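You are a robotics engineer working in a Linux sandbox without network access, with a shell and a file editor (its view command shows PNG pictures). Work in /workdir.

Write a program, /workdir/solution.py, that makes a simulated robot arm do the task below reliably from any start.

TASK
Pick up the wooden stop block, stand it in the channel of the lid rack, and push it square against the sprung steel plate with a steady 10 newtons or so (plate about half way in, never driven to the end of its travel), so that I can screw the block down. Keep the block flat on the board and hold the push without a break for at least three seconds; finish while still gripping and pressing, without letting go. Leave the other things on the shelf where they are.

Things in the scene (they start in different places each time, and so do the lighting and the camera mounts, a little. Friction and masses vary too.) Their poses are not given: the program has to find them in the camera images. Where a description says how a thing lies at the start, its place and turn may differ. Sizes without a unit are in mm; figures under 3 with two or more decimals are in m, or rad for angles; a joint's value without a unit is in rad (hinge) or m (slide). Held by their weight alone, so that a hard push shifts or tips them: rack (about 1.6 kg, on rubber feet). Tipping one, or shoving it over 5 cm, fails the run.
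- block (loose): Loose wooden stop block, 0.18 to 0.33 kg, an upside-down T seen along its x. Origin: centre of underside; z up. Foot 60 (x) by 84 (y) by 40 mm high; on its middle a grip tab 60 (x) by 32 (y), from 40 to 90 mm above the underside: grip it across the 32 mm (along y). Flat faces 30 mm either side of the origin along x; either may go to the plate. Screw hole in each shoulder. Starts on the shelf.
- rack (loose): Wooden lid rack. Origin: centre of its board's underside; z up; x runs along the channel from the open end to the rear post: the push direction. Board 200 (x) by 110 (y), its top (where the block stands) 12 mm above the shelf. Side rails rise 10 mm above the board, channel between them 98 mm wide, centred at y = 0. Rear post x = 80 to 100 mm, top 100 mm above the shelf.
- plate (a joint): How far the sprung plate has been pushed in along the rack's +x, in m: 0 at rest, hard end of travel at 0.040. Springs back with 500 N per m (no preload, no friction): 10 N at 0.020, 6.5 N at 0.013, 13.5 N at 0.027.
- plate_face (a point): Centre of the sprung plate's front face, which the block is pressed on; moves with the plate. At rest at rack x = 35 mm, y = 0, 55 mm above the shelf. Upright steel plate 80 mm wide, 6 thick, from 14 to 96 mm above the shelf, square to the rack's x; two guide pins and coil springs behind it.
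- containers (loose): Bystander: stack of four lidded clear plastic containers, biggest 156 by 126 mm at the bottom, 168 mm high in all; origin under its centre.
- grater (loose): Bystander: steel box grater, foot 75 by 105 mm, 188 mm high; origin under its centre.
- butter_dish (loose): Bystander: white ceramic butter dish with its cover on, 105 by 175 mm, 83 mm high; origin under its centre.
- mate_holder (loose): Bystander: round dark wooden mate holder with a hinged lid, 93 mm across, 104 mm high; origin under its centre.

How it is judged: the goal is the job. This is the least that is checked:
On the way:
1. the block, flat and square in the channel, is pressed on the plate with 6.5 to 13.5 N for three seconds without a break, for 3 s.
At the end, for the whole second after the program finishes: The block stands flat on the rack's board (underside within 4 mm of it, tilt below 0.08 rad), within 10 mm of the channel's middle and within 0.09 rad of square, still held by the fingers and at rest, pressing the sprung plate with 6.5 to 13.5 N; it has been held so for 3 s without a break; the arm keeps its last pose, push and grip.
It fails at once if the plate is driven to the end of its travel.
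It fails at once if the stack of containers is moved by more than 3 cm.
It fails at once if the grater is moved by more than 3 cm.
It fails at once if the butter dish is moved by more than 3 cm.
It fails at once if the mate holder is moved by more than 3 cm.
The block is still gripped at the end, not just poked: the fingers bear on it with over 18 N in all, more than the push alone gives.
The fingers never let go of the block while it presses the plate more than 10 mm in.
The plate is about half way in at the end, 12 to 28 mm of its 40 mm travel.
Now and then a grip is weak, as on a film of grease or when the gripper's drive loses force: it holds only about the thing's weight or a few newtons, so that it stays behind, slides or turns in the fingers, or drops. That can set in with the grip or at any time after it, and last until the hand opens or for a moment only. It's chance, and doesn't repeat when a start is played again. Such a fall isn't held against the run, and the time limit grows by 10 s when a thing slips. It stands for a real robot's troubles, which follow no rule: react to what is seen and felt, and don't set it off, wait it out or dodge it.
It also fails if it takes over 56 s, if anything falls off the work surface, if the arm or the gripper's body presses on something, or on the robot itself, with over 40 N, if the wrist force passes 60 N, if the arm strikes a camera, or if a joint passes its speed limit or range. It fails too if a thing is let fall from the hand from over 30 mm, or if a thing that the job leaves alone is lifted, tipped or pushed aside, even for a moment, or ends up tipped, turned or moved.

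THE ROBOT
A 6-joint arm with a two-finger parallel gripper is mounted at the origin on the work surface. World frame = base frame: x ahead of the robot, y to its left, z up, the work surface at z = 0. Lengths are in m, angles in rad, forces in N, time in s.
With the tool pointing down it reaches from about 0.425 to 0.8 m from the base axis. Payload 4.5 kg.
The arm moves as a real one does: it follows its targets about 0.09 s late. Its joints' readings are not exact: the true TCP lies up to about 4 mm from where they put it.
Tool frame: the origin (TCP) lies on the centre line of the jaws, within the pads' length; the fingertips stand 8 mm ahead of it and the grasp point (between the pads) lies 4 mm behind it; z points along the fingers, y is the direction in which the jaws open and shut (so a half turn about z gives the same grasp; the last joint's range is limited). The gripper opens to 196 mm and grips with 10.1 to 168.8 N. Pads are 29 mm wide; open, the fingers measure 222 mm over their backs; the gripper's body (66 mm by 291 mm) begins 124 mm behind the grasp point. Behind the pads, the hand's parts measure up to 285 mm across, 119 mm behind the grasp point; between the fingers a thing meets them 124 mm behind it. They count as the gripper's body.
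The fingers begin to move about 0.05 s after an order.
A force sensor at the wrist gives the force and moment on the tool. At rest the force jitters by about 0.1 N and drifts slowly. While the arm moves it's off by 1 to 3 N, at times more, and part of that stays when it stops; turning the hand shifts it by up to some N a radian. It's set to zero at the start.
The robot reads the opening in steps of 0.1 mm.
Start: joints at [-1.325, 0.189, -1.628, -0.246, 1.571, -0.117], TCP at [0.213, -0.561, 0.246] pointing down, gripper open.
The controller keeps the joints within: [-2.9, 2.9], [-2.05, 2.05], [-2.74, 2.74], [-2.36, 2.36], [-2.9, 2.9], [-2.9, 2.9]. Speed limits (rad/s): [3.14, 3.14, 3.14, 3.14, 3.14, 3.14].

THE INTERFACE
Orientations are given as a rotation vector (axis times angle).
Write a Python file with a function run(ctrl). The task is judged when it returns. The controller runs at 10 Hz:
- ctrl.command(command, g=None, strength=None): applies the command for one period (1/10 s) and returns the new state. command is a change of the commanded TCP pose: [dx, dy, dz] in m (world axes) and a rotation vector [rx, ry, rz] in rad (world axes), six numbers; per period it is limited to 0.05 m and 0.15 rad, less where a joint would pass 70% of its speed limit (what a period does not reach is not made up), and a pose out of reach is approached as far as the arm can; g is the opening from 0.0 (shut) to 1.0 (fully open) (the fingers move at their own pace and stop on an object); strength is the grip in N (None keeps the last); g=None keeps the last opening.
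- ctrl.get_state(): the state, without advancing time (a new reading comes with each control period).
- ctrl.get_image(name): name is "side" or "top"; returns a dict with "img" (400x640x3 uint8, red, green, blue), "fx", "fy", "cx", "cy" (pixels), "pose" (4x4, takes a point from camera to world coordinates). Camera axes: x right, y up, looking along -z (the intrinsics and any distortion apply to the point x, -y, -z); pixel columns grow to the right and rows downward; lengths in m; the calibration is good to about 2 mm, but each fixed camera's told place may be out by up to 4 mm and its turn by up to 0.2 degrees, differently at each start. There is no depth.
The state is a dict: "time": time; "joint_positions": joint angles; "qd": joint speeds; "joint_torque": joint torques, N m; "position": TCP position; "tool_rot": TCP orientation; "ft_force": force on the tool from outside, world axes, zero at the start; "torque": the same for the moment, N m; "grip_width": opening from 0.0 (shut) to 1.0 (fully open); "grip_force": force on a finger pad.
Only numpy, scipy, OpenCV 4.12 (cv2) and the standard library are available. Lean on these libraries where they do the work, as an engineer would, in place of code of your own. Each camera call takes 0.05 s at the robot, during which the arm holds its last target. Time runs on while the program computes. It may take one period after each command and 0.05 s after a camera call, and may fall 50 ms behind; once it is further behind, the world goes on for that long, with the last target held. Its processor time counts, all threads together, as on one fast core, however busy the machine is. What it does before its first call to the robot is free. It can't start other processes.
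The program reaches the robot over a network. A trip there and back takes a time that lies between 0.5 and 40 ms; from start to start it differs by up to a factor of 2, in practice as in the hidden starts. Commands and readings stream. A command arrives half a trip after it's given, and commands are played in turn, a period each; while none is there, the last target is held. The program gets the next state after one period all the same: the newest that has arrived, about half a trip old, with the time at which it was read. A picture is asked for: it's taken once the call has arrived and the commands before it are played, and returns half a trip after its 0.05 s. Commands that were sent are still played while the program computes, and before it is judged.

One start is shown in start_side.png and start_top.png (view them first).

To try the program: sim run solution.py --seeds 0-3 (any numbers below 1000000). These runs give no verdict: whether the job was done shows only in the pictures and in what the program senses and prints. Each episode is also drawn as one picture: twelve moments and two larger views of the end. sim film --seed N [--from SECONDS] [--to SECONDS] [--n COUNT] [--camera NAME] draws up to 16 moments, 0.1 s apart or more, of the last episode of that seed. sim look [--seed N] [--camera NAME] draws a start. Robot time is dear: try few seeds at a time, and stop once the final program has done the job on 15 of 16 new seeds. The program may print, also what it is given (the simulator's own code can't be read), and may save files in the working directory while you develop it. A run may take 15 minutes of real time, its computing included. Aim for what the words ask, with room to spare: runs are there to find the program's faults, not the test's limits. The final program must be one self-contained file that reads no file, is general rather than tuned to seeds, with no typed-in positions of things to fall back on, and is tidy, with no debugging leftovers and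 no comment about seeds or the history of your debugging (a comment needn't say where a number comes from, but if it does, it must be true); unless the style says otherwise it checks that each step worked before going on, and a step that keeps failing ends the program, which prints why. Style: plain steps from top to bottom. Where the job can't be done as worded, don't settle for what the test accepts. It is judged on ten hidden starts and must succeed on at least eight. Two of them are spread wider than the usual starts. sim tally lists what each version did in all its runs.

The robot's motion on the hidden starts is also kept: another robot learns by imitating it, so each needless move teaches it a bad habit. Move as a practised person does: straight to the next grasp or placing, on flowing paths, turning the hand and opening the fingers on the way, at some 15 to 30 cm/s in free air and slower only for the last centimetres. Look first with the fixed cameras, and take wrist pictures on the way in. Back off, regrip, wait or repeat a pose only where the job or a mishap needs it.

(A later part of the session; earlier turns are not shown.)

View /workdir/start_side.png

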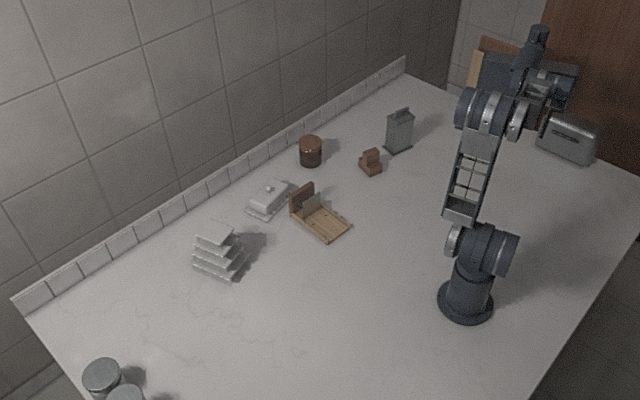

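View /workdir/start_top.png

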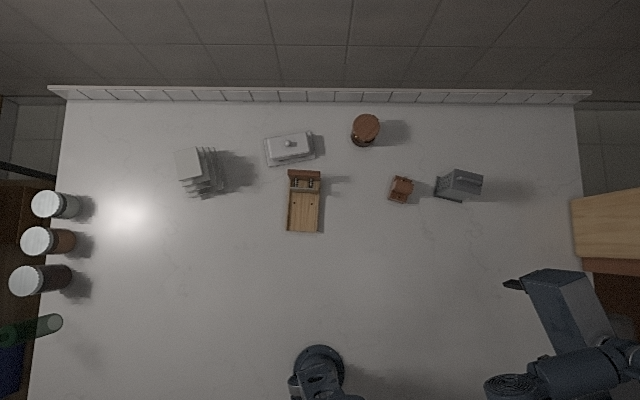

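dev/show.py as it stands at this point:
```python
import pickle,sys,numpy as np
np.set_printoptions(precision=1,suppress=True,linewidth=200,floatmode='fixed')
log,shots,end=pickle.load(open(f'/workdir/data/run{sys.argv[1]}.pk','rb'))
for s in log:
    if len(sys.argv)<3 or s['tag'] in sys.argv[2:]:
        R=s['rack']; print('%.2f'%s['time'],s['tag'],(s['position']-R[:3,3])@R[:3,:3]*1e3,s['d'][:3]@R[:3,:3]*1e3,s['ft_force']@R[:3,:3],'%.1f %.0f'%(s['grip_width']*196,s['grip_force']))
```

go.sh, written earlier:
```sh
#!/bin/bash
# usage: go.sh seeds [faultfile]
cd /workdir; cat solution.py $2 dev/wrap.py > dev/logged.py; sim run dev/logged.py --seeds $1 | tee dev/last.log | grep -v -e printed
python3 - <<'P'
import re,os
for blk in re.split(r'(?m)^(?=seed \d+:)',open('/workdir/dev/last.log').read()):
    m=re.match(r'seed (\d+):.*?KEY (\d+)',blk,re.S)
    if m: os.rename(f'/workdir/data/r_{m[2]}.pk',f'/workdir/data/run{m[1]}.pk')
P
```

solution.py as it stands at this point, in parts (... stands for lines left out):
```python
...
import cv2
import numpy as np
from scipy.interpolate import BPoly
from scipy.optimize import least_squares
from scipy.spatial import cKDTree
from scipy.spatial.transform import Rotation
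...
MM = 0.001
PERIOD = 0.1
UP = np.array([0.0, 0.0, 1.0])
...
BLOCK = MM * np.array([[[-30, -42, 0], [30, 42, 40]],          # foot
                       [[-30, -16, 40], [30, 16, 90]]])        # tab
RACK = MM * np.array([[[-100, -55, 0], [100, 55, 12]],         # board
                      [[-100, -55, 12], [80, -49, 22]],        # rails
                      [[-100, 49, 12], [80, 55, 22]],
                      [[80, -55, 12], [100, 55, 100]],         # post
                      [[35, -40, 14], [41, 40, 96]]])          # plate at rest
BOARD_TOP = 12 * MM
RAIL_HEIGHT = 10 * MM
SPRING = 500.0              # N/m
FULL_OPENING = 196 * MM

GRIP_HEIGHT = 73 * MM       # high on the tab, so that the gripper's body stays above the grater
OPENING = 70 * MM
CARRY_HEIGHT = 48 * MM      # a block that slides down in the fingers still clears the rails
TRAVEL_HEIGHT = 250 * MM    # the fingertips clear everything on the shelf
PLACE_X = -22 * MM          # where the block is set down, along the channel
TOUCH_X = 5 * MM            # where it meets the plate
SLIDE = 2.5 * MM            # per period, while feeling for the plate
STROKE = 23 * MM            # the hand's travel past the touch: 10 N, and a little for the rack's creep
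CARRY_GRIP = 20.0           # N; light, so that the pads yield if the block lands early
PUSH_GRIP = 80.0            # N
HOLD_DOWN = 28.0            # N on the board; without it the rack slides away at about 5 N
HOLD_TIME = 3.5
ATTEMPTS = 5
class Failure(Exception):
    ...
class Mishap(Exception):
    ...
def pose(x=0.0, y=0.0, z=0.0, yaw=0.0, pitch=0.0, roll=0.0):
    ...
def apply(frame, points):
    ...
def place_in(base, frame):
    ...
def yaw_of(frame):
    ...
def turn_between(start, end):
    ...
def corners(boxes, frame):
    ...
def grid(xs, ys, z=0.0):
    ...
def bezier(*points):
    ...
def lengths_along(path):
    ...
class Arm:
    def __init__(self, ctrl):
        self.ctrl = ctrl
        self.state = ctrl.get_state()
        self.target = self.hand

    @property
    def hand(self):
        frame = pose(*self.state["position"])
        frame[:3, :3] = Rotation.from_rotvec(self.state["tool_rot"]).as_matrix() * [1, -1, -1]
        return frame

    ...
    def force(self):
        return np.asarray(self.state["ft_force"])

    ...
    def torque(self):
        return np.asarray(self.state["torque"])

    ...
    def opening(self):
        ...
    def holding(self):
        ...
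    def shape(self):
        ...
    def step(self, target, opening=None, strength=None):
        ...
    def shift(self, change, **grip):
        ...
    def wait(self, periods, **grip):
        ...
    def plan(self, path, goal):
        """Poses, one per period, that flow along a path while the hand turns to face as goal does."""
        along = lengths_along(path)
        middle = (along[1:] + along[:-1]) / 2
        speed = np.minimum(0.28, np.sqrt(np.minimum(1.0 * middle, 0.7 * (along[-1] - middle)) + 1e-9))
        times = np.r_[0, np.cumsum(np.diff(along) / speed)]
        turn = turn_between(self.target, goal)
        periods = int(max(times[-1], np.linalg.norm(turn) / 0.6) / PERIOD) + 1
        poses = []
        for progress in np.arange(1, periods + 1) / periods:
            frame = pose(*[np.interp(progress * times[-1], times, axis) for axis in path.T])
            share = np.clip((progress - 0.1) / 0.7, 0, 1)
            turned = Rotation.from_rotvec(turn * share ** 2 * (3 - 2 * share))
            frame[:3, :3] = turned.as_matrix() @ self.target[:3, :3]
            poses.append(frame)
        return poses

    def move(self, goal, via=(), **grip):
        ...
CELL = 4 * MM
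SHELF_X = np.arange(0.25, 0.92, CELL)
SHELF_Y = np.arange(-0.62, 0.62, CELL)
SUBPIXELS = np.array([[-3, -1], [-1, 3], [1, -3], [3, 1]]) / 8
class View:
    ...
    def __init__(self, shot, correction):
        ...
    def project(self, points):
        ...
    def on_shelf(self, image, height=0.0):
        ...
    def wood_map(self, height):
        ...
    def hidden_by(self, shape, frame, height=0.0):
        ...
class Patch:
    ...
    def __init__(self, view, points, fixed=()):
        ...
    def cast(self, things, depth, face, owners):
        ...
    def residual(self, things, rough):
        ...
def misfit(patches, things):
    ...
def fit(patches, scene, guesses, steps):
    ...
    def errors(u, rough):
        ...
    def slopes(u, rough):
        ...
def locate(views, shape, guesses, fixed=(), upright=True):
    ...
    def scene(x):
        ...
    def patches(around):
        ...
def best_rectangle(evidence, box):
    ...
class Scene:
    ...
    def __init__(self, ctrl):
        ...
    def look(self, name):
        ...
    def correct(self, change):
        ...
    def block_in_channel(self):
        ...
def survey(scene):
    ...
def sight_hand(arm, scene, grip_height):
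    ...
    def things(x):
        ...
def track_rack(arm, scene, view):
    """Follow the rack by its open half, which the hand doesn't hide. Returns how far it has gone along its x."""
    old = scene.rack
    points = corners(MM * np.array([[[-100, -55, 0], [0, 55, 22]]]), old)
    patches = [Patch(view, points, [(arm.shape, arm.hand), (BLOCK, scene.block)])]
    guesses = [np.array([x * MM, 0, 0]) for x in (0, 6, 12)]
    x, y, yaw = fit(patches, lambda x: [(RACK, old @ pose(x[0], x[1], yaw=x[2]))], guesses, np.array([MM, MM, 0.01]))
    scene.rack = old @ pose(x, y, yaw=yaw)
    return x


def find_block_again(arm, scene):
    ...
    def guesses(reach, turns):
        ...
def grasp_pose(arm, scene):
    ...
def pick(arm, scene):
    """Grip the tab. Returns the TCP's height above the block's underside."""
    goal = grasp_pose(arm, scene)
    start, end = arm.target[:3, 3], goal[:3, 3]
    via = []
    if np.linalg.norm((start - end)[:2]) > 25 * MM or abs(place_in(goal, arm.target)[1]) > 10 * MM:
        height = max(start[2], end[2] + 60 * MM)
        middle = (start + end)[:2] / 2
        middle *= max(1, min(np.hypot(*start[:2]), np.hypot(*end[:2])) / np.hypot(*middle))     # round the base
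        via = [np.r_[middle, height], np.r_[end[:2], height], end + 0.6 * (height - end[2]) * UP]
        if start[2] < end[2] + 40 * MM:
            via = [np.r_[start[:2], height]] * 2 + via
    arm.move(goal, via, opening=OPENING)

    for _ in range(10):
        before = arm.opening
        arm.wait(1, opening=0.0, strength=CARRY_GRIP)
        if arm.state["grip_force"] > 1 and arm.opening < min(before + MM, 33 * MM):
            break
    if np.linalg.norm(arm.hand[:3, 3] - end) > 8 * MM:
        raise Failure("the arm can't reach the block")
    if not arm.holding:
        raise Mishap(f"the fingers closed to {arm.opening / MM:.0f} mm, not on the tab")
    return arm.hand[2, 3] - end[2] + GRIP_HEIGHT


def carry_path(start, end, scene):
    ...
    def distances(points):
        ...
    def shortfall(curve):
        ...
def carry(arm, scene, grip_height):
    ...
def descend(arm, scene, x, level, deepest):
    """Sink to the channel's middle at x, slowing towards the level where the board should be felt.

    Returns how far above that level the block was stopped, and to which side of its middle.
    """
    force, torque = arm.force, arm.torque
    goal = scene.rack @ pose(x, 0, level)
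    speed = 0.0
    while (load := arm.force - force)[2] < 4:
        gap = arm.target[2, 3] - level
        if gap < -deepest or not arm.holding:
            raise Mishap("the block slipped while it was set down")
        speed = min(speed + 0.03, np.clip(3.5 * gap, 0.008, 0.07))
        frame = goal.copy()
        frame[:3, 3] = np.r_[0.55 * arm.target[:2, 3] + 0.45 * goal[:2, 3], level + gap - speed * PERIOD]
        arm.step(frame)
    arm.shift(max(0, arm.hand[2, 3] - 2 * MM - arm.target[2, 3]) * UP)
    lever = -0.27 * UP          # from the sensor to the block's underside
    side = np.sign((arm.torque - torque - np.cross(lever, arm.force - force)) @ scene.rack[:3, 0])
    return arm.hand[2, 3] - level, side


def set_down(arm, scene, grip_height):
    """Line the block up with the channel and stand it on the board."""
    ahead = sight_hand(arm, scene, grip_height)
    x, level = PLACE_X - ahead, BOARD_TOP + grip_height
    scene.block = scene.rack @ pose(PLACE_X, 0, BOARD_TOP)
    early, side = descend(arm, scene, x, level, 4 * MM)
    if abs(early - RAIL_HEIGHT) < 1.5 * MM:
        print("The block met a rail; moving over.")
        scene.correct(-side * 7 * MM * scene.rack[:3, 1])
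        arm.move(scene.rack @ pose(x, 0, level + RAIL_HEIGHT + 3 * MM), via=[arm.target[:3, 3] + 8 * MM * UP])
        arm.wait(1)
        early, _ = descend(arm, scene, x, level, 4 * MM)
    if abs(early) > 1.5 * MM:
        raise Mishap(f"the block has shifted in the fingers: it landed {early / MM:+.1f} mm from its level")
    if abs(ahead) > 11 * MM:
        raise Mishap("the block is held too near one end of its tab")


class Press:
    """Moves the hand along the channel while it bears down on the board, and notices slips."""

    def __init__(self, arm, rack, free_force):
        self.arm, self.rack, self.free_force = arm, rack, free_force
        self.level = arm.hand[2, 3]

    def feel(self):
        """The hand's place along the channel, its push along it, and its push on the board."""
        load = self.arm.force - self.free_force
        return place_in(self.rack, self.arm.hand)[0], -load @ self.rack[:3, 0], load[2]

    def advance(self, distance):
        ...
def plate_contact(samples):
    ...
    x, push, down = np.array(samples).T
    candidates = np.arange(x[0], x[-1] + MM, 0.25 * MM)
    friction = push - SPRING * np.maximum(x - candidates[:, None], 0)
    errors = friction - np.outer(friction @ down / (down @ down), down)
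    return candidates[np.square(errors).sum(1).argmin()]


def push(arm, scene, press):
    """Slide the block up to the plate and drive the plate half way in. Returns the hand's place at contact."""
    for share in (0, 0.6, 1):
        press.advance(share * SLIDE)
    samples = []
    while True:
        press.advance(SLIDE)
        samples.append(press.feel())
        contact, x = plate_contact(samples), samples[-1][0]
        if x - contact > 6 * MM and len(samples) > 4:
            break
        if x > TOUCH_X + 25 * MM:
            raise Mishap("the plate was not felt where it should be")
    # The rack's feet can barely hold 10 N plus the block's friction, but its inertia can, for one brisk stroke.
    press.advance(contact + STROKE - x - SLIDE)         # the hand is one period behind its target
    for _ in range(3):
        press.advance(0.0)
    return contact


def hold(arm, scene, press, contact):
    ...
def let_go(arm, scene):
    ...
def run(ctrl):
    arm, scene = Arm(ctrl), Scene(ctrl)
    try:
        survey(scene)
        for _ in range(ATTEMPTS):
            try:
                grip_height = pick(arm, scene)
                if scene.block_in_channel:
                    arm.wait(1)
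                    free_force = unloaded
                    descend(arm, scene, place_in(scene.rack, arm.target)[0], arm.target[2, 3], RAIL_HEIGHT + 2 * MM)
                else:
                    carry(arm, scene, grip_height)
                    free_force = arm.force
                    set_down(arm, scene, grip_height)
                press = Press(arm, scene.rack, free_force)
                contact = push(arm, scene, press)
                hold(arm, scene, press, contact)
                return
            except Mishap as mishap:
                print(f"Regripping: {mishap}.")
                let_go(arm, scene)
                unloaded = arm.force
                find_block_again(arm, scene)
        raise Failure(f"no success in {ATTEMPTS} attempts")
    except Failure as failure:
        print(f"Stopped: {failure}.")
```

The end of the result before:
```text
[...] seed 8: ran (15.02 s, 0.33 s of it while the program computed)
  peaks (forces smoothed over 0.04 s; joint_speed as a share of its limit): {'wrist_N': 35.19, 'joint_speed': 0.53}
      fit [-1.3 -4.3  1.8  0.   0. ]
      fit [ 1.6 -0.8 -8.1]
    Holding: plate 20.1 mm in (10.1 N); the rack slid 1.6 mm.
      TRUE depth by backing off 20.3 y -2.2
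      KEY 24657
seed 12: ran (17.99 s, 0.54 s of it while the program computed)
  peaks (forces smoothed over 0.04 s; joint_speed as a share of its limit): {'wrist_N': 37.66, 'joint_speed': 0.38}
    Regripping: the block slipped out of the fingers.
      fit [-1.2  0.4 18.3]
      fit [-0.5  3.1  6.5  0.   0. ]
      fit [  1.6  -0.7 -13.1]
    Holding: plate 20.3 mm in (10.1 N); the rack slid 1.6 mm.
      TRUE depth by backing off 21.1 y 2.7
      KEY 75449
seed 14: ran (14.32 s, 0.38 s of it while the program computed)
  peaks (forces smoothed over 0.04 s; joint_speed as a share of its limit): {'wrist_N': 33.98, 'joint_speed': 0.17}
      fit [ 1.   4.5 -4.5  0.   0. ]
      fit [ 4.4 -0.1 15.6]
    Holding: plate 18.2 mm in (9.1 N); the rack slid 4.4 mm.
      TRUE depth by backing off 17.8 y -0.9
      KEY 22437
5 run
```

```bash
cd /workdir; grep -B1 -A3 Regrip dev/last.log; python3 dev/show.py 12 carry let_go pick find_block_again | sed -n '36,75p'
cat > dev/f_rail.py <<'E'

_sh=sight_hand; _done=[]
def sight_hand(arm,scene,g):
    r=_sh(arm,scene,g)
    if not _done: _done.append(1); scene.correct((10 if scene.rack[1,3]>0 else -10)*MM*scene.rack[:3,1])
    return r
E
cat > dev/f_hold.py <<'E'

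def FAULT(tag,n,L,d,g,st):
    k={True:('hold',8),False:('push',13)}[bool(L['scene'].rack[1,3]>0)]
    if tag==k[0] and n==k[1]: return d,33/196,st
    if tag==k[0] and n==k[1]+1: return d,0.,st
    return d,g,st
E
dev/go.sh 1,4 dev/f_rail.py | grep -v drawn; dev/go.sh 5,6 dev/f_hold.py | grep -v drawn
```

```text
      locate 2 2 [ 0.54  -0.131  0.    -1.197  0.     0.   ] err 0.03
    Regripping: the block slipped out of the fingers.
      locate 1 2 [ 0.459 -0.003  0.    -0.951  0.     0.   ] err 0.16
      fit [ 0.7 -2.4 -5. ]
      fit [-1.6  0.1 -6.6  0.   0. ]
--
      locate 2 2 [ 0.541 -0.055  0.     0.947  0.     0.   ] err 0.02
    Regripping: the block slipped out of the fingers.
      locate 1 2 [ 0.535 -0.052  0.    -2.131  0.     0.   ] err 0.06
      fit [-1.2  0.4 18.3]
      fit [-0.5  3.1  6.5  0.   0. ]
4.13 carry [ 193.6 -214.4   74.3] [-0.0  0.0  1.9] [0.6 0.7 1.8] 31.8 20
4.23 carry [ 192.4 -214.7   74.6] [-0.3  0.1  3.6] [-0.6  0.8 -3.1] 31.8 20
4.33 carry [ 192.0 -214.7   78.2] [-0.9  0.3  5.4] [-0.4  0.9 -3.2] 31.8 20
4.43 carry [ 191.6 -214.8   84.2] [-2.1  0.8  7.0] [-0.1 -0.1 -2.3] 31.8 20
4.53 carry [ 189.8 -214.1   91.6] [-4.0  1.5  8.2] [-0.0 -0.2 -1.9] 31.7 20
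4.63 carry [ 186.2 -212.4  100.4] [-6.5  2.5  8.6] [-0.4 -0.2 -1.6] 14.7 0
4.73 carry [ 181.3 -209.9  109.4] [-3.9  1.5  5.2] [-0.8  0.7  0.5] 4.5 0
4.83 carry [ 177.1 -208.3  114.5] [-1.3  0.5  1.7] [-1.2 -0.1  1.4] 21.7 0
4.93 let_go [ 175.1 -207.7  116.0] [0.0 0.0 0.0] [-1.0  0.3  0.5] 43.3 0
5.03 let_go [ 174.6 -207.6  115.8] [0.0 0.0 0.0] [-0.7 -0.1  0.0] 63.9 0
5.13 let_go [ 174.5 -207.7  115.7] [0.0 0.0 0.0] [-0.5  0.0  0.1] 69.2 0
5.23 let_go [ 174.5 -207.6  115.7] [0.0 0.0 0.0] [-0.6  0.1  0.1] 69.9 0
5.57 pick [ 171.5 -211.2  115.5] [ 0.7 -0.4  2.0] [-0.8  0.2 -0.3] 69.9 0
5.67 pick [ 171.6 -211.4  116.9] [ 2.4 -1.4  5.6] [-1.1  0.3 -2.3] 69.9 0
5.77 pick [ 174.9 -212.8  122.1] [ 6.3 -3.7  1.2] [-1.0  1.6 -0.8] 69.9 0
5.87 pick [ 181.4 -215.9  123.7] [  2.1  -1.2 -14.0] [ 1.5 -0.8  5.7] 69.9 0
5.97 pick [ 184.2 -217.5  112.2] [  0.5  -0.3 -13.1] [0.6 0.3 0.5] 69.9 0
6.07 pick [ 184.2 -218.0   98.7] [  0.1  -0.1 -10.2] [-0.2  0.6 -0.3] 69.9 0
6.17 pick [ 184.2 -218.2   88.3] [ 0.0 -0.0 -7.3] [-1.1  0.1 -0.1] 69.9 0
6.27 pick [ 184.2 -218.2   80.8] [ 0.0 -0.0 -4.4] [-1.1  0.4 -0.5] 69.9 0
6.37 pick [ 184.1 -218.2   76.2] [ 0.0 -0.0 -1.5] [-0.1 -0.1 -1.1] 69.9 0
6.47 pick [ 184.0 -218.3   74.3] [0.0 0.0 0.0] [ 0.1  0.4 -0.4] 68.5 0
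6.57 pick [ 184.1 -218.3   74.1] [0.0 0.0 0.0] [-0.2  0.1  0.0] 51.3 0
6.67 pick [ 184.1 -218.3   74.1] [0.0 0.0 0.0] [0.1 0.0 0.1] 32.3 20
6.77 carry [ 184.1 -218.3   74.1] [-0.0  0.0  2.0] [1.3 0.4 0.9] 32.3 20
6.87 carry [ 182.8 -218.4   74.5] [-0.3  0.1  3.8] [-0.6  0.2 -4.2] 32.3 20
6.97 carry [ 182.3 -218.4   78.2] [-1.0  0.4  5.7] [ 0.6  1.5 -3.6] 32.3 20
7.07 carry [ 181.9 -218.3   84.6] [-2.3  0.9  7.3] [ 0.8  0.6 -3.8] 32.3 20
7.17 carry [ 179.9 -217.3   92.3] [-4.3  1.8  8.5] [-0.8 -0.7 -3.8] 32.3 20
7.27 carry [ 175.9 -215.3  101.2] [-7.1  2.9  8.8] [-1.0 -0.7 -3.4] 32.3 20
7.37 carry [ 169.5 -212.1  110.7] [-10.4   4.4   7.7] [ 1.1 -0.8 -2.4] 32.3 20
7.47 carry [ 159.3 -207.7  118.3] [-13.6   6.0   4.7] [ 0.9 -0.1 -1.5] 32.3 20
7.57 carry [ 145.9 -201.7  123.0] [-15.8   7.2   0.6] [ 1.3 -0.2 -1.0] 32.3 20
7.67 carry [ 130.1 -194.6  123.9] [-15.9   7.6   0.0] [-0.3 -0.6 -2.4] 32.3 20
7.77 carry [ 113.8 -187.0  123.5] [-15.7   8.0   0.0] [ 0.4  0.0 -2.9] 32.3 20
7.87 carry [  98.1 -179.0  123.5] [-15.5   8.4   0.0] [ 0.5  0.7 -3.5] 32.3 20
7.97 carry [  82.7 -170.6  123.6] [-15.3   8.8   0.0] [-1.1  0.4 -2.8] 32.3 20
8.07 carry [  67.8 -161.7  123.9] [-14.9   9.3   0.0] [-1.6 -0.0 -3.7] 32.3 20
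8.17 carry [  52.9 -152.4  123.8] [-14.5   9.9   0.0] [-0.6  0.5 -4.1] 32.3 20
8.27 carry [  38.4 -142.4  123.9] [-14.0  10.6   0.0] [ 0.9 -0.9 -3.5] 32.3 20
seed 1: ran (15.61 s, 0.38 s of it while the program computed)
  peaks (forces smoothed over 0.04 s; joint_speed as a share of its limit): {'wrist_N': 35.77, 'joint_speed': 0.24}
      locate 1 5 [0.534 0.231 0.    0.442 0.    0.   ] err 0.08
      locate 1 5 [0.532 0.23  0.    0.46  0.    0.   ] err 0.08
      locate 2 2 [ 0.636 -0.118  0.     0.692  0.     0.   ] err 0.03
      fit [-3.4  5.  -2.5  0.   0. ]
    The block met a rail; moving over.
      fit [ 0.6 -2.3  3.3]
    Holding: plate 21.3 mm in (10.7 N); the rack slid 0.6 mm.
      KEY 47607
seed 4: ran (16.07 s, 0.36 s of it while the program computed)
  peaks (forces smoothed over 0.04 s; joint_speed as a share of its limit): {'wrist_N': 34.89, 'joint_speed': 0.24}
      locate 1 5 [ 0.555 -0.238  0.    -0.407  0.     0.   ] err 0.07
      locate 1 5 [ 0.555 -0.232  0.    -0.408  0.     0.   ] err 0.04
      locate 2 2 [0.465 0.163 0.    0.568 0.    0.   ] err 0.05
      fit [-1.8  2.4  1.7  0.   0. ]
    The block met a rail; moving over.
      fit [ 2.6 -0.8 -6.6]
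    Holding: plate 19.6 mm in (9.8 N); the rack slid 2.6 mm.
      KEY 27073
2 run
seed 5: ran (21.56 s, 0.53 s of it while the program computed)
  peaks (forces smoothed over 0.04 s; joint_speed as a share of its limit): {'wrist_N': 38.31, 'joint_speed': 0.24}
      locate 1 5 [ 0.468  0.084  0.    -0.199  0.     0.   ] err 0.13
      locate 1 5 [ 0.471  0.089  0.    -0.198  0.     0.   ] err 0.05
      locate 2 2 [ 0.602 -0.258  0.    -0.674  0.     0.   ] err 0.04
    Regripping: the block slipped out of the fingers.
      locate 1 2 [ 0.605 -0.256  0.    -0.644  0.     0.   ] err 0.07
      fit [-0.8  0.4  9.9]
      fit [ 1.3  0.4 -5.4  0.   0. ]
      fit [ 4.7 -0.1 -3.5]
    Regripping: the grip gave way during the hold.
      locate 1 2 [ 0.461  0.088  0.012 -0.217  0.     0.   ] err 0.52
      fit [ -1.4   1.9 -13.1]
      fit [ 4.3 -1.9 16.4]
    Holding: plate 18.0 mm in (9.0 N); the rack slid 4.3 mm.
      KEY 48539
seed 6: ran (21.47 s, 0.45 s of it while the program computed)
  peaks (forces smoothed over 0.04 s; joint_speed as a share of its limit): {'wrist_N': 36.45, 'joint_speed': 0.45}
      locate 1 5 [ 0.517 -0.179  0.    -0.107  0.     0.   ] err 0.10
      locate 1 5 [ 0.521 -0.176  0.    -0.127  0.     0.   ] err 0.14
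      locate 2 2 [ 0.526  0.163  0.    -0.921  0.     0.   ] err 0.02
      fit [ 2.5 -0.6  2.   0.   0. ]
    Regripping: the block slipped while it was pressed.
      locate 1 2 [ 0.499 -0.178  0.012 -0.149  0.     0.   ] err 0.23
      fit [-1.6  1.1 -5.5]
    Regripping: the block slipped while it was set down.
      locate 1 2 [ 0.5   -0.175  0.012 -0.115  0.     0.   ] err 0.23
      fit [-0.1  0.2  3.3]
      fit [ 4.4 -2.2 -6.7]
    Holding: plate 18.0 mm in (9.0 N); the rack slid 4.4 mm.
      KEY 43277
2 run
```

```bash
cd /workdir; python3 dev/show.py 6 | awk '$1>8.3 && $1<15.5'; echo; python3 dev/show.py 5 | awk '$1>13.2 && $1<17.2'
```

```text
8.34 push [-22.7  -0.8  86.4] [ 0.0  0.0 -0.6] [-4.0  0.5 10.1] 31.7 80
8.44 push [-22.1  -1.0  86.4] [ 1.5 -0.0 -0.6] [-6.2  1.8 19.4] 31.7 80
8.54 push [-20.5  -1.5  86.3] [ 2.5  0.0 -0.2] [-6.4  0.9 22.2] 31.7 80
8.64 push [-17.9  -1.8  86.4] [ 2.5  0.0 -0.1] [-5.5  0.3 19.9] 31.7 80
8.74 push [-15.2  -2.0  86.4] [ 2.5  0.0 -0.2] [-5.6  0.6 21.4] 31.7 80
8.84 push [-12.6  -2.0  86.4] [ 2.5  0.0 -0.2] [-5.7  0.0 22.4] 31.7 80
8.94 push [-9.9 -2.1 86.4] [ 2.5  0.0 -0.1] [-5.9 -0.1 22.6] 31.7 80
9.04 push [-7.4 -2.1 86.4] [ 2.5  0.0 -0.1] [-5.5  0.3 23.6] 31.7 80
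9.14 push [-4.8 -2.1 86.4] [ 2.5  0.0 -0.1] [-5.9  0.2 24.0] 31.7 80
9.24 push [-2.2 -2.2 86.4] [ 2.5  0.0 -0.0] [-5.8 -0.9 23.8] 31.7 80
9.34 push [ 0.3 -2.2 86.4] [ 2.5  0.0 -0.1] [-5.4 -0.4 23.7] 31.7 80
9.44 push [ 2.8 -2.2 86.4] [ 2.5  0.0 -0.1] [-6.4 -0.4 25.0] 31.7 80
9.54 push [ 5.0 -2.1 85.9] [ 2.5  0.0 -0.0] [ 0.2 -1.2  2.6] 32.3 0
9.64 push [ 5.1 -1.2 83.1] [ 2.5  0.0 -0.6] [-4.7 -1.2  8.0] 31.8 77
9.74 let_go [ 7.6 -1.2 83.2] [0.0 0.0 1.6] [-3.4 -1.1  5.0] 31.7 79
9.84 let_go [ 7.3 -1.0 83.2] [-2.4 -0.1  0.0] [-0.9 -0.9  0.2] 31.7 79
9.94 let_go [ 4.6 -0.4 83.2] [-7.1 -0.4  0.0] [0.5 0.1 0.1] 31.7 79
10.04 let_go [-2.1 -0.5 83.3] [-8.3 -0.4  0.0] [-0.1  0.4 -0.1] 31.7 79
10.14 let_go [-10.0  -0.8  83.3] [-5.0 -0.2  0.0] [-1.1 -0.3 -0.1] 31.7 79
10.24 let_go [-15.2  -1.2  83.3] [-1.7 -0.1  0.0] [-1.8 -0.6 -1.4] 31.7 79
10.34 let_go [-17.0  -1.4  83.5] [0.0 0.0 0.0] [-2.0 -0.3 -0.5] 33.3 0
10.44 let_go [-16.7  -1.6  84.0] [0.0 0.0 0.0] [-1.2 -0.5  0.2] 50.4 0
10.54 let_go [-16.8  -1.6  84.0] [0.0 0.0 0.0] [-1.2 -0.4  0.1] 66.9 0
10.64 let_go [-16.7  -1.7  84.0] [0.0 0.0 0.0] [-1.4 -0.6  0.1] 69.6 0
10.88 pick [-15.1  -2.8  84.1] [0.0 1.4 1.1] [-1.1 -0.5 -0.2] 69.9 0
10.98 pick [-15.3  -2.0  84.9] [0.0 1.0 0.8] [-1.7 -0.5 -0.1] 69.9 0
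11.08 pick [-15.6  -0.9  85.4] [0.0 0.0 0.0] [-1.3 -0.3  0.2] 68.5 0
11.18 pick [-15.5  -0.6  85.6] [0.0 0.0 0.0] [-1.1 -0.6 -0.1] 51.3 0
11.28 pick [-15.3  -0.5  85.7] [0.0 0.0 0.0] [-0.4  0.6 -0.2] 31.8 20
11.38 wait [-15.3  -0.4  85.7] [0.0 0.0 0.0] [-1.2 -1.0 -0.3] 31.8 20
11.48 descend [-15.3  -0.4  85.7] [ 0.0 -0.0 -0.8] [-1.3 -1.0 -0.3] 31.8 20
11.58 descend [-15.0  -0.5  85.7] [ 0.0  0.0 -0.8] [-1.2 -0.6 -0.7] 31.8 20
11.68 descend [-14.4  -0.6  85.4] [ 0.0  0.0 -0.8] [-0.9  0.2  2.3] 31.8 20
11.78 descend [-14.4  -0.6  84.5] [ 0.0  0.0 -0.8] [-0.7 -1.1  2.5] 31.8 20
11.88 descend [-14.6  -0.5  83.3] [ 0.0  0.0 -0.8] [-1.2 -1.5  2.4] 31.8 20
11.98 descend [-14.9  -0.4  82.2] [ 0.0  0.0 -0.8] [-1.3 -1.5  2.3] 31.8 20
12.08 descend [-15.0  -0.4  81.2] [ 0.0  0.0 -0.8] [-1.4 -1.3  2.4] 31.8 20
12.18 descend [-15.1  -0.3  80.3] [ 0.0  0.0 -0.8] [-1.2 -1.4  2.1] 31.8 20
12.28 descend [-15.1  -0.3  79.4] [ 0.0  0.0 -0.8] [-1.2 -1.7  2.0] 31.8 20
12.38 descend [-15.2  -0.3  78.5] [ 0.0  0.0 -0.8] [-1.2 -1.9  2.6] 31.8 20
12.48 descend [-15.2  -0.3  77.7] [ 0.0  0.0 -0.8] [-1.1 -1.3  2.6] 31.8 20
12.58 descend [-15.2  -0.3  77.0] [ 0.0  0.0 -0.8] [-0.9 -1.8  2.5] 31.8 20
12.68 descend [-15.2  -0.3  76.1] [ 0.0  0.0 -0.8] [-1.1 -1.7  2.2] 31.8 20
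12.78 descend [-15.2  -0.3  75.4] [ 0.0  0.0 -0.8] [-1.0 -1.8  2.3] 31.8 20
12.88 descend [-15.2  -0.3  74.5] [ 0.0  0.0 -0.8] [-1.3 -1.3  2.3] 31.8 20
12.98 descend [-15.2  -0.3  73.7] [ 0.0  0.0 -0.8] [-1.0 -1.3  2.0] 31.8 20
13.08 let_go [-15.2  -0.3  73.2] [0.0 0.0 1.5] [-0.8 -0.8  0.5] 31.8 20
13.18 let_go [-15.9  -0.1  73.1] [0.0 0.0 0.0] [-1.1 -0.1 -0.2] 33.4 0
13.28 let_go [-16.2   0.1  73.0] [0.0 0.0 0.0] [-0.8 -0.5 -0.2] 50.6 0
13.38 let_go [-15.8  -0.1  73.5] [0.0 0.0 0.0] [-0.8 -0.4 -0.1] 66.9 0
13.48 let_go [-15.6  -0.2  73.9] [0.0 0.0 0.0] [-1.0 -0.2 -0.1] 69.6 0
13.72 pick [-15.2  -0.4  74.5] [0.1 0.0 1.7] [-0.7 -0.5 -0.6] 69.9 0
13.82 pick [-15.2  -0.5  76.4] [0.3 0.1 4.8] [-0.8 -0.6 -0.7] 69.9 0
13.93 pick [-14.7  -0.6  80.8] [0.2 0.0 3.6] [-1.1 -0.8 -0.5] 69.9 0
14.03 pick [-14.2  -0.7  84.5] [0.1 0.0 1.2] [-1.0 -0.4  0.2] 69.9 0
14.12 pick [-14.2  -0.6  85.8] [0.0 0.0 0.0] [-1.0 -0.2  0.3] 68.5 0
14.22 pick [-14.3  -0.4  85.8] [0.0 0.0 0.0] [-1.0 -0.2 -0.3] 51.3 0
14.32 pick [-14.3  -0.4  85.8] [0.0 0.0 0.0] [-1.6 -0.6 -0.6] 31.8 20
14.43 wait [-14.3  -0.4  85.8] [0.0 0.0 0.0] [-1.2 -0.4 -0.5] 31.8 20
14.53 descend [-14.3  -0.4  85.9] [ 0.0 -0.0 -0.8] [-1.1 -0.5 -0.5] 31.8 20
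14.62 descend [-14.0  -0.5  85.8] [ 0.0 -0.0 -0.8] [-2.0  0.3  1.1] 31.8 20
14.72 descend [-13.2  -0.8  85.8] [ 0.0  0.0 -0.8] [-3.5  0.6 10.0] 31.8 20
14.82 descend [-12.7  -0.9  85.8] [0.0 0.0 1.2] [-3.7  0.5 10.6] 31.8 20
14.93 push [-12.8  -0.9  85.8] [ 0.0  0.0 -0.6] [-0.7 -1.0 10.5] 31.7 80
15.03 push [-12.7  -0.9  85.7] [ 1.5 -0.0 -0.6] [-6.2  0.1 16.8] 31.7 80
15.12 push [-11.1  -1.1  85.7] [ 2.5 -0.0 -0.4] [-5.3  0.5 18.8] 31.7 80
15.22 push [-8.4 -1.2 85.8] [ 2.5 -0.0 -0.4] [-5.2  0.3 20.1] 31.7 80
15.32 push [-5.5 -1.4 85.7] [ 2.5 -0.0 -0.3] [-5.7 -0.0 21.0] 31.7 80
15.43 push [-2.7 -1.5 85.7] [ 2.5 -0.0 -0.3] [-5.6  0.5 23.1] 31.7 80

13.25 let_go [ 6.2 -0.5 86.9] [-10.0   0.1   0.0] [ 0.1  0.2 -0.4] 33.0 0
13.35 let_go [-3.7 -0.2 86.8] [-7.2  0.1  0.0] [-1.1 -0.2 -0.3] 33.0 0
13.45 let_go [-10.8  -0.1  86.9] [-4.3  0.0  0.0] [-0.6 -0.4  0.0] 33.0 0
13.55 let_go [-15.1   0.1  87.0] [-1.5  0.0  0.0] [-1.1 -0.7  0.1] 33.0 0
13.65 let_go [-16.7   0.1  87.0] [0.0 0.0 0.0] [-0.3 -0.7 -0.1] 34.6 0
13.75 let_go [-16.8   0.1  87.1] [0.0 0.0 0.0] [ 0.2 -0.7 -0.1] 51.8 0
13.85 let_go [-16.8   0.1  87.0] [0.0 0.0 0.0] [ 0.1 -0.6 -0.1] 67.3 0
13.95 let_go [-16.8   0.1  87.0] [0.0 0.0 0.0] [ 0.2 -0.8 -0.1] 69.6 0
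14.21 pick [-15.3  -2.0  87.0] [ 1.6  0.4 -0.3] [-0.3 -0.7  0.4] 69.9 0
14.31 pick [-14.0  -1.6  86.8] [ 3.1  0.8 -0.7] [-0.2 -0.5 -0.2] 69.9 0
14.41 pick [-11.2  -0.9  86.3] [ 1.1  0.3 -0.2] [ 0.7 -0.5  0.1] 69.9 0
14.51 pick [-9.9 -0.5 85.9] [0.0 0.0 0.0] [ 0.2 -0.6 -0.2] 68.5 0
14.61 pick [-9.7 -0.4 85.8] [0.0 0.0 0.0] [-0.3 -0.6 -0.1] 51.3 0
14.71 pick [-9.6 -0.5 85.8] [0.0 0.0 0.0] [-0.4  1.8 -1.2] 31.8 20
14.81 wait [-9.6 -0.4 85.8] [0.0 0.0 0.0] [-1.0 -0.6  0.8] 31.8 20
14.91 descend [-9.5 -0.4 85.8] [ 0.0  0.0 -0.8] [-1.9 -1.2  2.9] 31.8 20
15.01 descend [-8.7 -0.2 85.8] [ 0.0  0.0 -0.8] [-2.7 -1.2  7.6] 31.8 20
15.11 descend [-8.0 -0.1 85.8] [0.0 0.0 0.4] [-3.1 -1.4  9.1] 31.8 20
15.21 push [-8.0 -0.1 85.8] [ 0.0  0.0 -0.6] [-2.3 -2.1  9.5] 31.7 80
15.31 push [-7.5  0.1 85.7] [ 1.5  0.0 -0.6] [-6.2 -2.4 20.1] 31.7 80
15.41 push [-5.8  0.5 85.7] [ 2.5 -0.0 -0.3] [-6.4 -2.0 23.7] 31.7 80
15.51 push [-3.3  0.8 85.7] [ 2.5 -0.0 -0.2] [-6.2 -1.3 24.4] 31.7 80
15.61 push [-0.6  0.9 85.7] [ 2.5 -0.0 -0.1] [-6.1 -0.9 24.2] 31.7 80
15.71 push [ 2.1  1.0 85.7] [ 2.5 -0.0 -0.1] [-5.5 -1.2 23.7] 31.7 80
15.81 push [ 4.7  1.0 85.7] [ 2.5 -0.0 -0.2] [-6.5 -1.1 26.3] 31.7 80
15.91 push [ 7.3  1.1 85.7] [ 2.5 -0.0 -0.1] [-9.1 -1.4 29.1] 31.7 80
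16.01 push [ 9.8  1.1 85.7] [ 2.5 -0.0  0.0] [-10.3  -1.8  30.7] 31.7 80
16.11 push [12.1  1.1 85.7] [ 2.5 -0.0  0.1] [-11.5  -1.6  31.4] 31.7 80
16.21 push [15.8  1.2 85.7] [12.8 -0.0  0.1] [-16.9  -2.4  34.3] 31.7 80
16.31 push [24.9  1.3 85.6] [0.0 0.0 0.3] [-12.4  -1.0  31.5] 31.7 80
16.41 push [26.7  1.3 85.7] [0.0 0.0 0.1] [-14.3  -1.0  30.8] 31.7 80
16.51 push [26.7  1.4 85.7] [0.0 0.0 0.1] [-13.4  -0.6  30.1] 31.7 80
16.69 hold [22.4  2.9 85.6] [0.0 0.0 0.1] [-13.0  -0.2  29.6] 31.7 80
16.79 hold [22.4  2.9 85.6] [0.0 0.0 0.1] [-12.5  -0.3  29.8] 31.7 80
16.89 hold [22.5  2.9 85.7] [0.0 0.0 0.1] [-12.5  -0.3  29.3] 31.7 80
16.99 hold [22.4  2.9 85.7] [0.0 0.0 0.1] [-12.2  -0.2  29.1] 31.7 80
17.09 hold [22.5  2.9 85.7] [0.0 0.0 0.0] [-12.0  -0.1  29.0] 31.7 80
17.19 hold [22.4  2.9 85.6] [0.0 0.0 0.0] [-11.8  -0.1  28.8] 31.7 80
```

```bash
cd /workdir; python3 - <<'E'
s=open('solution.py').read()
def rep(a,b):
    global s
    assert s.count(a)==1,a
    s=s.replace(a,b)
rep('''        self.target = self.hand

''','''        self.target = self.hand
        self.tare()

    def tare(self):
        """From here on, count force and torque from their present readings."""
        self.zero = self.state

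''')
rep('np.asarray(self.state["ft_force"])','np.subtract(self.state["ft_force"], self.zero["ft_force"])')
rep('np.asarray(self.state["torque"])','np.subtract(self.state["torque"], self.zero["torque"])')
rep('''        along = lengths_along(path)
        middle = (along[1:] + along[:-1]) / 2
        speed = np.minimum(0.28, np.sqrt(np.minimum(1.0 * middle, 0.7 * (along[-1] - middle)) + 1e-9))
        times = np.r_[0, np.cumsum(np.diff(along) / speed)]
''','''        along = lengths_along(path)
        pieces = np.diff(along) + 1e-9
        bend = np.linalg.norm(np.diff(np.diff(path, axis=0) / pieces[:, None], axis=0), axis=1) / pieces[1:]
        squared = np.r_[0, np.minimum(SPEED ** 2, SWERVE / (bend + 1e-9)), 0]
        ahead = along[:, None] - along
        speed = np.sqrt((squared + 2 * np.maximum(ACCELERATION * ahead, -BRAKING * ahead)).min(1))
        times = np.r_[0, np.cumsum(2 * pieces / (speed[1:] + speed[:-1] + 1e-6))]
''')
rep('''GRIP_HEIGHT = 73''','''SPEED = 0.28                # m/s in free air
ACCELERATION, BRAKING, SWERVE = 0.6, 0.4, 1.2       # m/s^2

GRIP_HEIGHT = 73''')
rep('''    scene.rack = old @ pose(x, y, yaw=yaw)
''','''    knocked = abs(y) > 4 * MM or abs(yaw) > 0.035       # anything less is within this fit's error
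    scene.rack = old @ (pose(x, y, yaw=yaw) if knocked else pose(x))
''')
rep("end[2] + 60 * MM)","end[2] + 50 * MM)")
rep("if start[2] < end[2] + 40 * MM:","if start[2] < end[2] + 30 * MM:")
rep('''    force, torque = arm.force, arm.torque
''','''    arm.tare()
''')
rep("while (load := arm.force - force)[2] < 4:","while arm.force[2] < 4:")
rep("(arm.torque - torque - np.cross(lever, arm.force - force))","(arm.torque - np.cross(lever, arm.force))")
rep('''class Press:''','''def reseat(arm, scene):
    """After a fresh grip in the channel: leave a run-up to the plate, and make sure of the board."""
    x, _, z = place_in(scene.rack, arm.target)
    if x > PLACE_X + 12 * MM:
        x = PLACE_X + 5 * MM
        arm.move(scene.rack @ pose(x, 0, z))
    descend(arm, scene, x, z, RAIL_HEIGHT + 2 * MM)


class Press:''')
rep('''rack, free_force):
        self.arm, self.rack, self.free_force = arm, rack, free_force
''','''rack):
        self.arm, self.rack = arm, rack
''')
rep("load = self.arm.force - self.free_force","load = self.arm.force")
rep('''                    arm.wait(1)
                    free_force = unloaded
                    descend(arm, scene, place_in(scene.rack, arm.target)[0], arm.target[2, 3], RAIL_HEIGHT + 2 * MM)
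''','''                    reseat(arm, scene)
''')
rep("                    free_force = arm.force\n","")
rep("Press(arm, scene.rack, free_force)","Press(arm, scene.rack)")
rep("                unloaded = arm.force\n","")
rep("def push(arm, scene, press):","def push(press):")
rep("push(arm, scene, press)","push(press)")
open('solution.py','w').write(s)
E
cat > dev/f_turn.py <<'E'

_gp=grasp_pose; _done=[]
def grasp_pose(arm,scene):
    g=_gp(arm,scene)
    if not _done:
        _done.append(1); k=int(abs(scene.rack[0,3])*1e3)%2
        return g@(pose(z=14*MM) if k else pose(-6*MM,0,8*MM,pitch=.3))
    return g
E
cat > dev/f_drop.py <<'E'

_done=[]
def FAULT(tag,n,L,d,g,st):
    y=abs(place_in(L['scene'].rack,L['arm'].hand)[1]); lim=[.075,.05,.025,.004][int(abs(L['scene'].rack[1,3])*1e3)%4] if not _done else 0
    if tag=='carry' and not _done and y<lim: _done.append(1); print('  DROP at',y); return d,36/196,st
    if len(_done)==1: _done.append(1); return d,0.,st
    return d,g,st
E
dev/go.sh 2,9,13,15 dev/f_turn.py | grep -v -e drawn -e 'locate 1 5'; dev/go.sh 0,1,3,7,10 dev/f_drop.py | grep -v -e 'locate 1 5'
```

```text
seed 2: ran (17.3 s, 0.35 s of it while the program computed)
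  peaks (forces smoothed over 0.04 s; joint_speed as a share of its limit): {'wrist_N': 37.72, 'joint_speed': 0.22}
      locate 2 2 [0.464 0.284 0.    0.821 0.    0.   ] err 0.04
      fit [ 0.9  3.3 14.7  0.   0. ]
    The block met a rail; moving over.
    Regripping: the block has shifted in the fingers: it landed +10.6 mm from its level.
      locate 1 2 [ 0.578 -0.143  0.012 -0.34   0.     0.   ] err 0.56
      fit [-0.2  1.8 -4.3]
      fit [ 4.4 -1.6 -8.5]
    Holding: plate 18.1 mm in (9.0 N); the rack slid 4.4 mm.
      KEY 13261
seed 9: ran (17.02 s, 0.56 s of it while the program computed)
  peaks (forces smoothed over 0.04 s; joint_speed as a share of its limit): {'wrist_N': 38.47, 'joint_speed': 0.39}
      locate 2 2 [ 0.459 -0.215  0.     1.053  0.     0.   ] err 0.03
      fit [ -5.4  13.  -12.5   0.    0. ]
    Regripping: the block has shifted in the fingers: it landed +14.1 mm from its level.
      locate 1 2 [0.521 0.259 0.012 0.277 0.    0.   ] err 0.35
      fit [  0.1  -3.8 -11.2]
      fit [ 3.4 -2.6 -1.7]
    Holding: plate 18.9 mm in (9.4 N); the rack slid 3.4 mm.
      KEY 81710
seed 13: ran (15.53 s, 0.46 s of it while the program computed)
  peaks (forces smoothed over 0.04 s; joint_speed as a share of its limit): {'wrist_N': 37.81, 'joint_speed': 0.37}
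      locate 2 2 [ 0.568 -0.078  0.    -0.166  0.     0.   ] err 0.05
      fit [-2.6  6.1 -6.   0.   0. ]
    The block met a rail; moving over.
    Regripping: the block has shifted in the fingers: it landed +9.8 mm from its level.
      locate 1 2 [ 0.495  0.117  0.012 -0.284  0.     0.   ] err 0.57
      fit [ 1.3  3.5 10.4]
      fit [ 2.9  0.8 -4.5]
    Holding: plate 19.3 mm in (9.7 N); the rack slid 2.9 mm.
      KEY 18036
seed 15: ran (16.17 s, 0.71 s of it while the program computed)
  peaks (forces smoothed over 0.04 s; joint_speed as a share of its limit): {'wrist_N': 38.84, 'joint_speed': 0.24}
      locate 2 2 [0.471 0.175 0.    0.414 0.    0.   ] err 0.04
      fit [-5.1  9.2 -1.8  0.   0. ]
      fit [   0.5   -1.2  -11.4  -20.1 -307.9]
    Regripping: the block has shifted in the fingers: it landed +13.9 mm from its level.
      locate 1 2 [ 0.46  -0.163  0.012 -0.441  0.     0.   ] err 0.49
      fit [  1.2  -0.4 -15.5]
      fit [  3.7  -2.2 -13.3]
    Holding: plate 18.7 mm in (9.3 N); the rack slid 3.7 mm.
      KEY 98120
4 run
seed 0: ran (28.36 s, 1.69 s of it while the program computed)
  peaks (forces smoothed over 0.04 s; joint_speed as a share of its limit): {'wrist_N': 40.81, 'joint_speed': 0.54}
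      locate 2 2 [ 0.523  0.125  0.    -1.593  0.     0.   ] err 0.03
      DROP at 0.061302158317821286
    Regripping: the block slipped out of the fingers.
      locate 1 2 [ 0.52  -0.211  0.012 -0.453  0.     0.   ] err 0.36
      locate 2 2 [ 0.519 -0.198  0.02  -0.418  0.01   0.149] err 0.31
      fit [ 0.9  0.1 12.3]
      fit [-2.8  7.1 10.6  0.   0. ]
    Regripping: the block has shifted in the fingers: it landed +4.9 mm from its level.
      locate 1 2 [ 0.528 -0.237  0.012 -0.578  0.     0.   ] err 0.64
      fit [ 0.1  0.7 11.2]
    Regripping: the block slipped while it was pressed.
      locate 1 2 [ 0.514 -0.228  0.012 -0.558  0.     0.   ] err 0.43
      fit [-0.3  1.1 16.5]
      fit [ 0.5 -1.  -0.3]
    Holding: plate 21.6 mm in (10.8 N); the rack slid 0.5 mm.
      KEY 14496
seed 1: ran (15.21 s, 0.48 s of it while the program computed)
  peaks (forces smoothed over 0.04 s; joint_speed as a share of its limit): {'wrist_N': 36.58, 'joint_speed': 0.25}
      locate 2 2 [ 0.636 -0.118  0.     0.692  0.     0.   ] err 0.03
      DROP at 0.017447060689644262
    Regripping: the block slipped out of the fingers.
      locate 1 2 [0.511 0.225 0.012 0.425 0.    0.   ] err 0.29
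      fit [-0.5 -1.2  7.5]
      fit [ 2.4 -2.1  9.2]
    Holding: plate 19.7 mm in (9.8 N); the rack slid 2.4 mm.
      KEY 47607
seed 3: ran (26.18 s, 1.94 s of it while the program computed)
  peaks (forces smoothed over 0.04 s; joint_speed as a share of its limit): {'wrist_N': 40.4, 'joint_speed': 0.25}
      locate 2 2 [ 0.538 -0.23   0.     0.12   0.     0.   ] err 0.03
      DROP at 0.06841204404468695
    Regripping: the block slipped out of the fingers.
      locate 1 2 [0.493 0.249 0.012 0.193 0.    0.   ] err 0.35
      locate 2 2 [ 0.494  0.244  0.02   0.177  0.037 -0.154] err 0.28
      fit [ 0.7  0.2 -4.6]
      fit [ 0.6 -0.5 -9.8  0.   0. ]
    Regripping: the block has shifted in the fingers: it landed +6.9 mm from its level.
      locate 1 2 [0.508 0.26  0.012 0.105 0.    0.   ] err 0.40
      fit [ 0.7 -0.4 -3.8]
    Regripping: the block slipped while it was pressed.
      locate 1 2 [0.513 0.263 0.012 0.018 0.    0.   ] err 0.39
      fit [-0.1 -0.3  0.2]
      fit [ 0.2 -1.3 -3. ]
    Holding: plate 21.8 mm in (10.9 N); the rack slid 0.2 mm.
      KEY 51133
seed 7: ran (22.94 s, 1.97 s of it while the program computed)
  peaks (forces smoothed over 0.04 s; joint_speed as a share of its limit): {'wrist_N': 40.2, 'joint_speed': 0.31}
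      locate 2 2 [ 0.54  -0.131  0.    -1.197  0.     0.   ] err 0.03
      DROP at 0.049391061729981506
    Regripping: the block slipped out of the fingers.
      locate 1 2 [ 0.373  0.191  0.012 -0.427  0.     0.   ] err 0.51
      locate 2 2 [ 0.41   0.171  0.013 -0.244 -0.064 -0.191] err 0.48
      fit [1.  1.7 5.3]
    Regripping: the block slipped while it was pressed.
      locate 1 2 [ 0.398  0.191  0.012 -0.222  0.     0.   ] err 0.61
      fit [0.1 0.3 8.1]
      fit [ 0.  -0.8 -2.5]
    Holding: plate 21.9 mm in (11.0 N); the rack slid 0.0 mm.
      KEY 12854
seed 10: ran (25.23 s, 1.68 s of it while the program computed)
  peaks (forces smoothed over 0.04 s; joint_speed as a share of its limit): {'wrist_N': 34.82, 'joint_speed': 0.58}
      locate 2 2 [0.465 0.226 0.    1.258 0.    0.   ] err 0.04
      DROP at 0.06101128251397476
    Regripping: the block slipped out of the fingers.
      locate 1 2 [ 0.485 -0.268  0.012 -0.271  0.     0.   ] err 0.43
      locate 2 2 [ 0.485 -0.252  0.017 -0.242  0.024  0.2  ] err 0.36
      fit [0.6 1.1 1.4]
      fit [-0.5  7.2  4.3  0.   0. ]
    Regripping: the block has shifted in the fingers: it landed +1.6 mm from its level.
      locate 1 2 [ 0.481 -0.276  0.012 -0.227  0.     0.   ] err 0.51
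      fit [-0.8  2.9 20.3]
      fit [  4.3  -0.9 -10.7]
    Holding: plate 18.1 mm in (9.0 N); the rack slid 4.3 mm.
      KEY 5694
seed 0 drawn, picture: /workdir/pics/film_52_0.png
seed 1 drawn, picture: /workdir/pics/film_52_1.png
seed 3 drawn, picture: /workdir/pics/film_52_3.png
seed 7 drawn, picture: /workdir/pics/film_52_7.png
seed 10 drawn, picture: /workdir/pics/film_52_10.png
5 run
```

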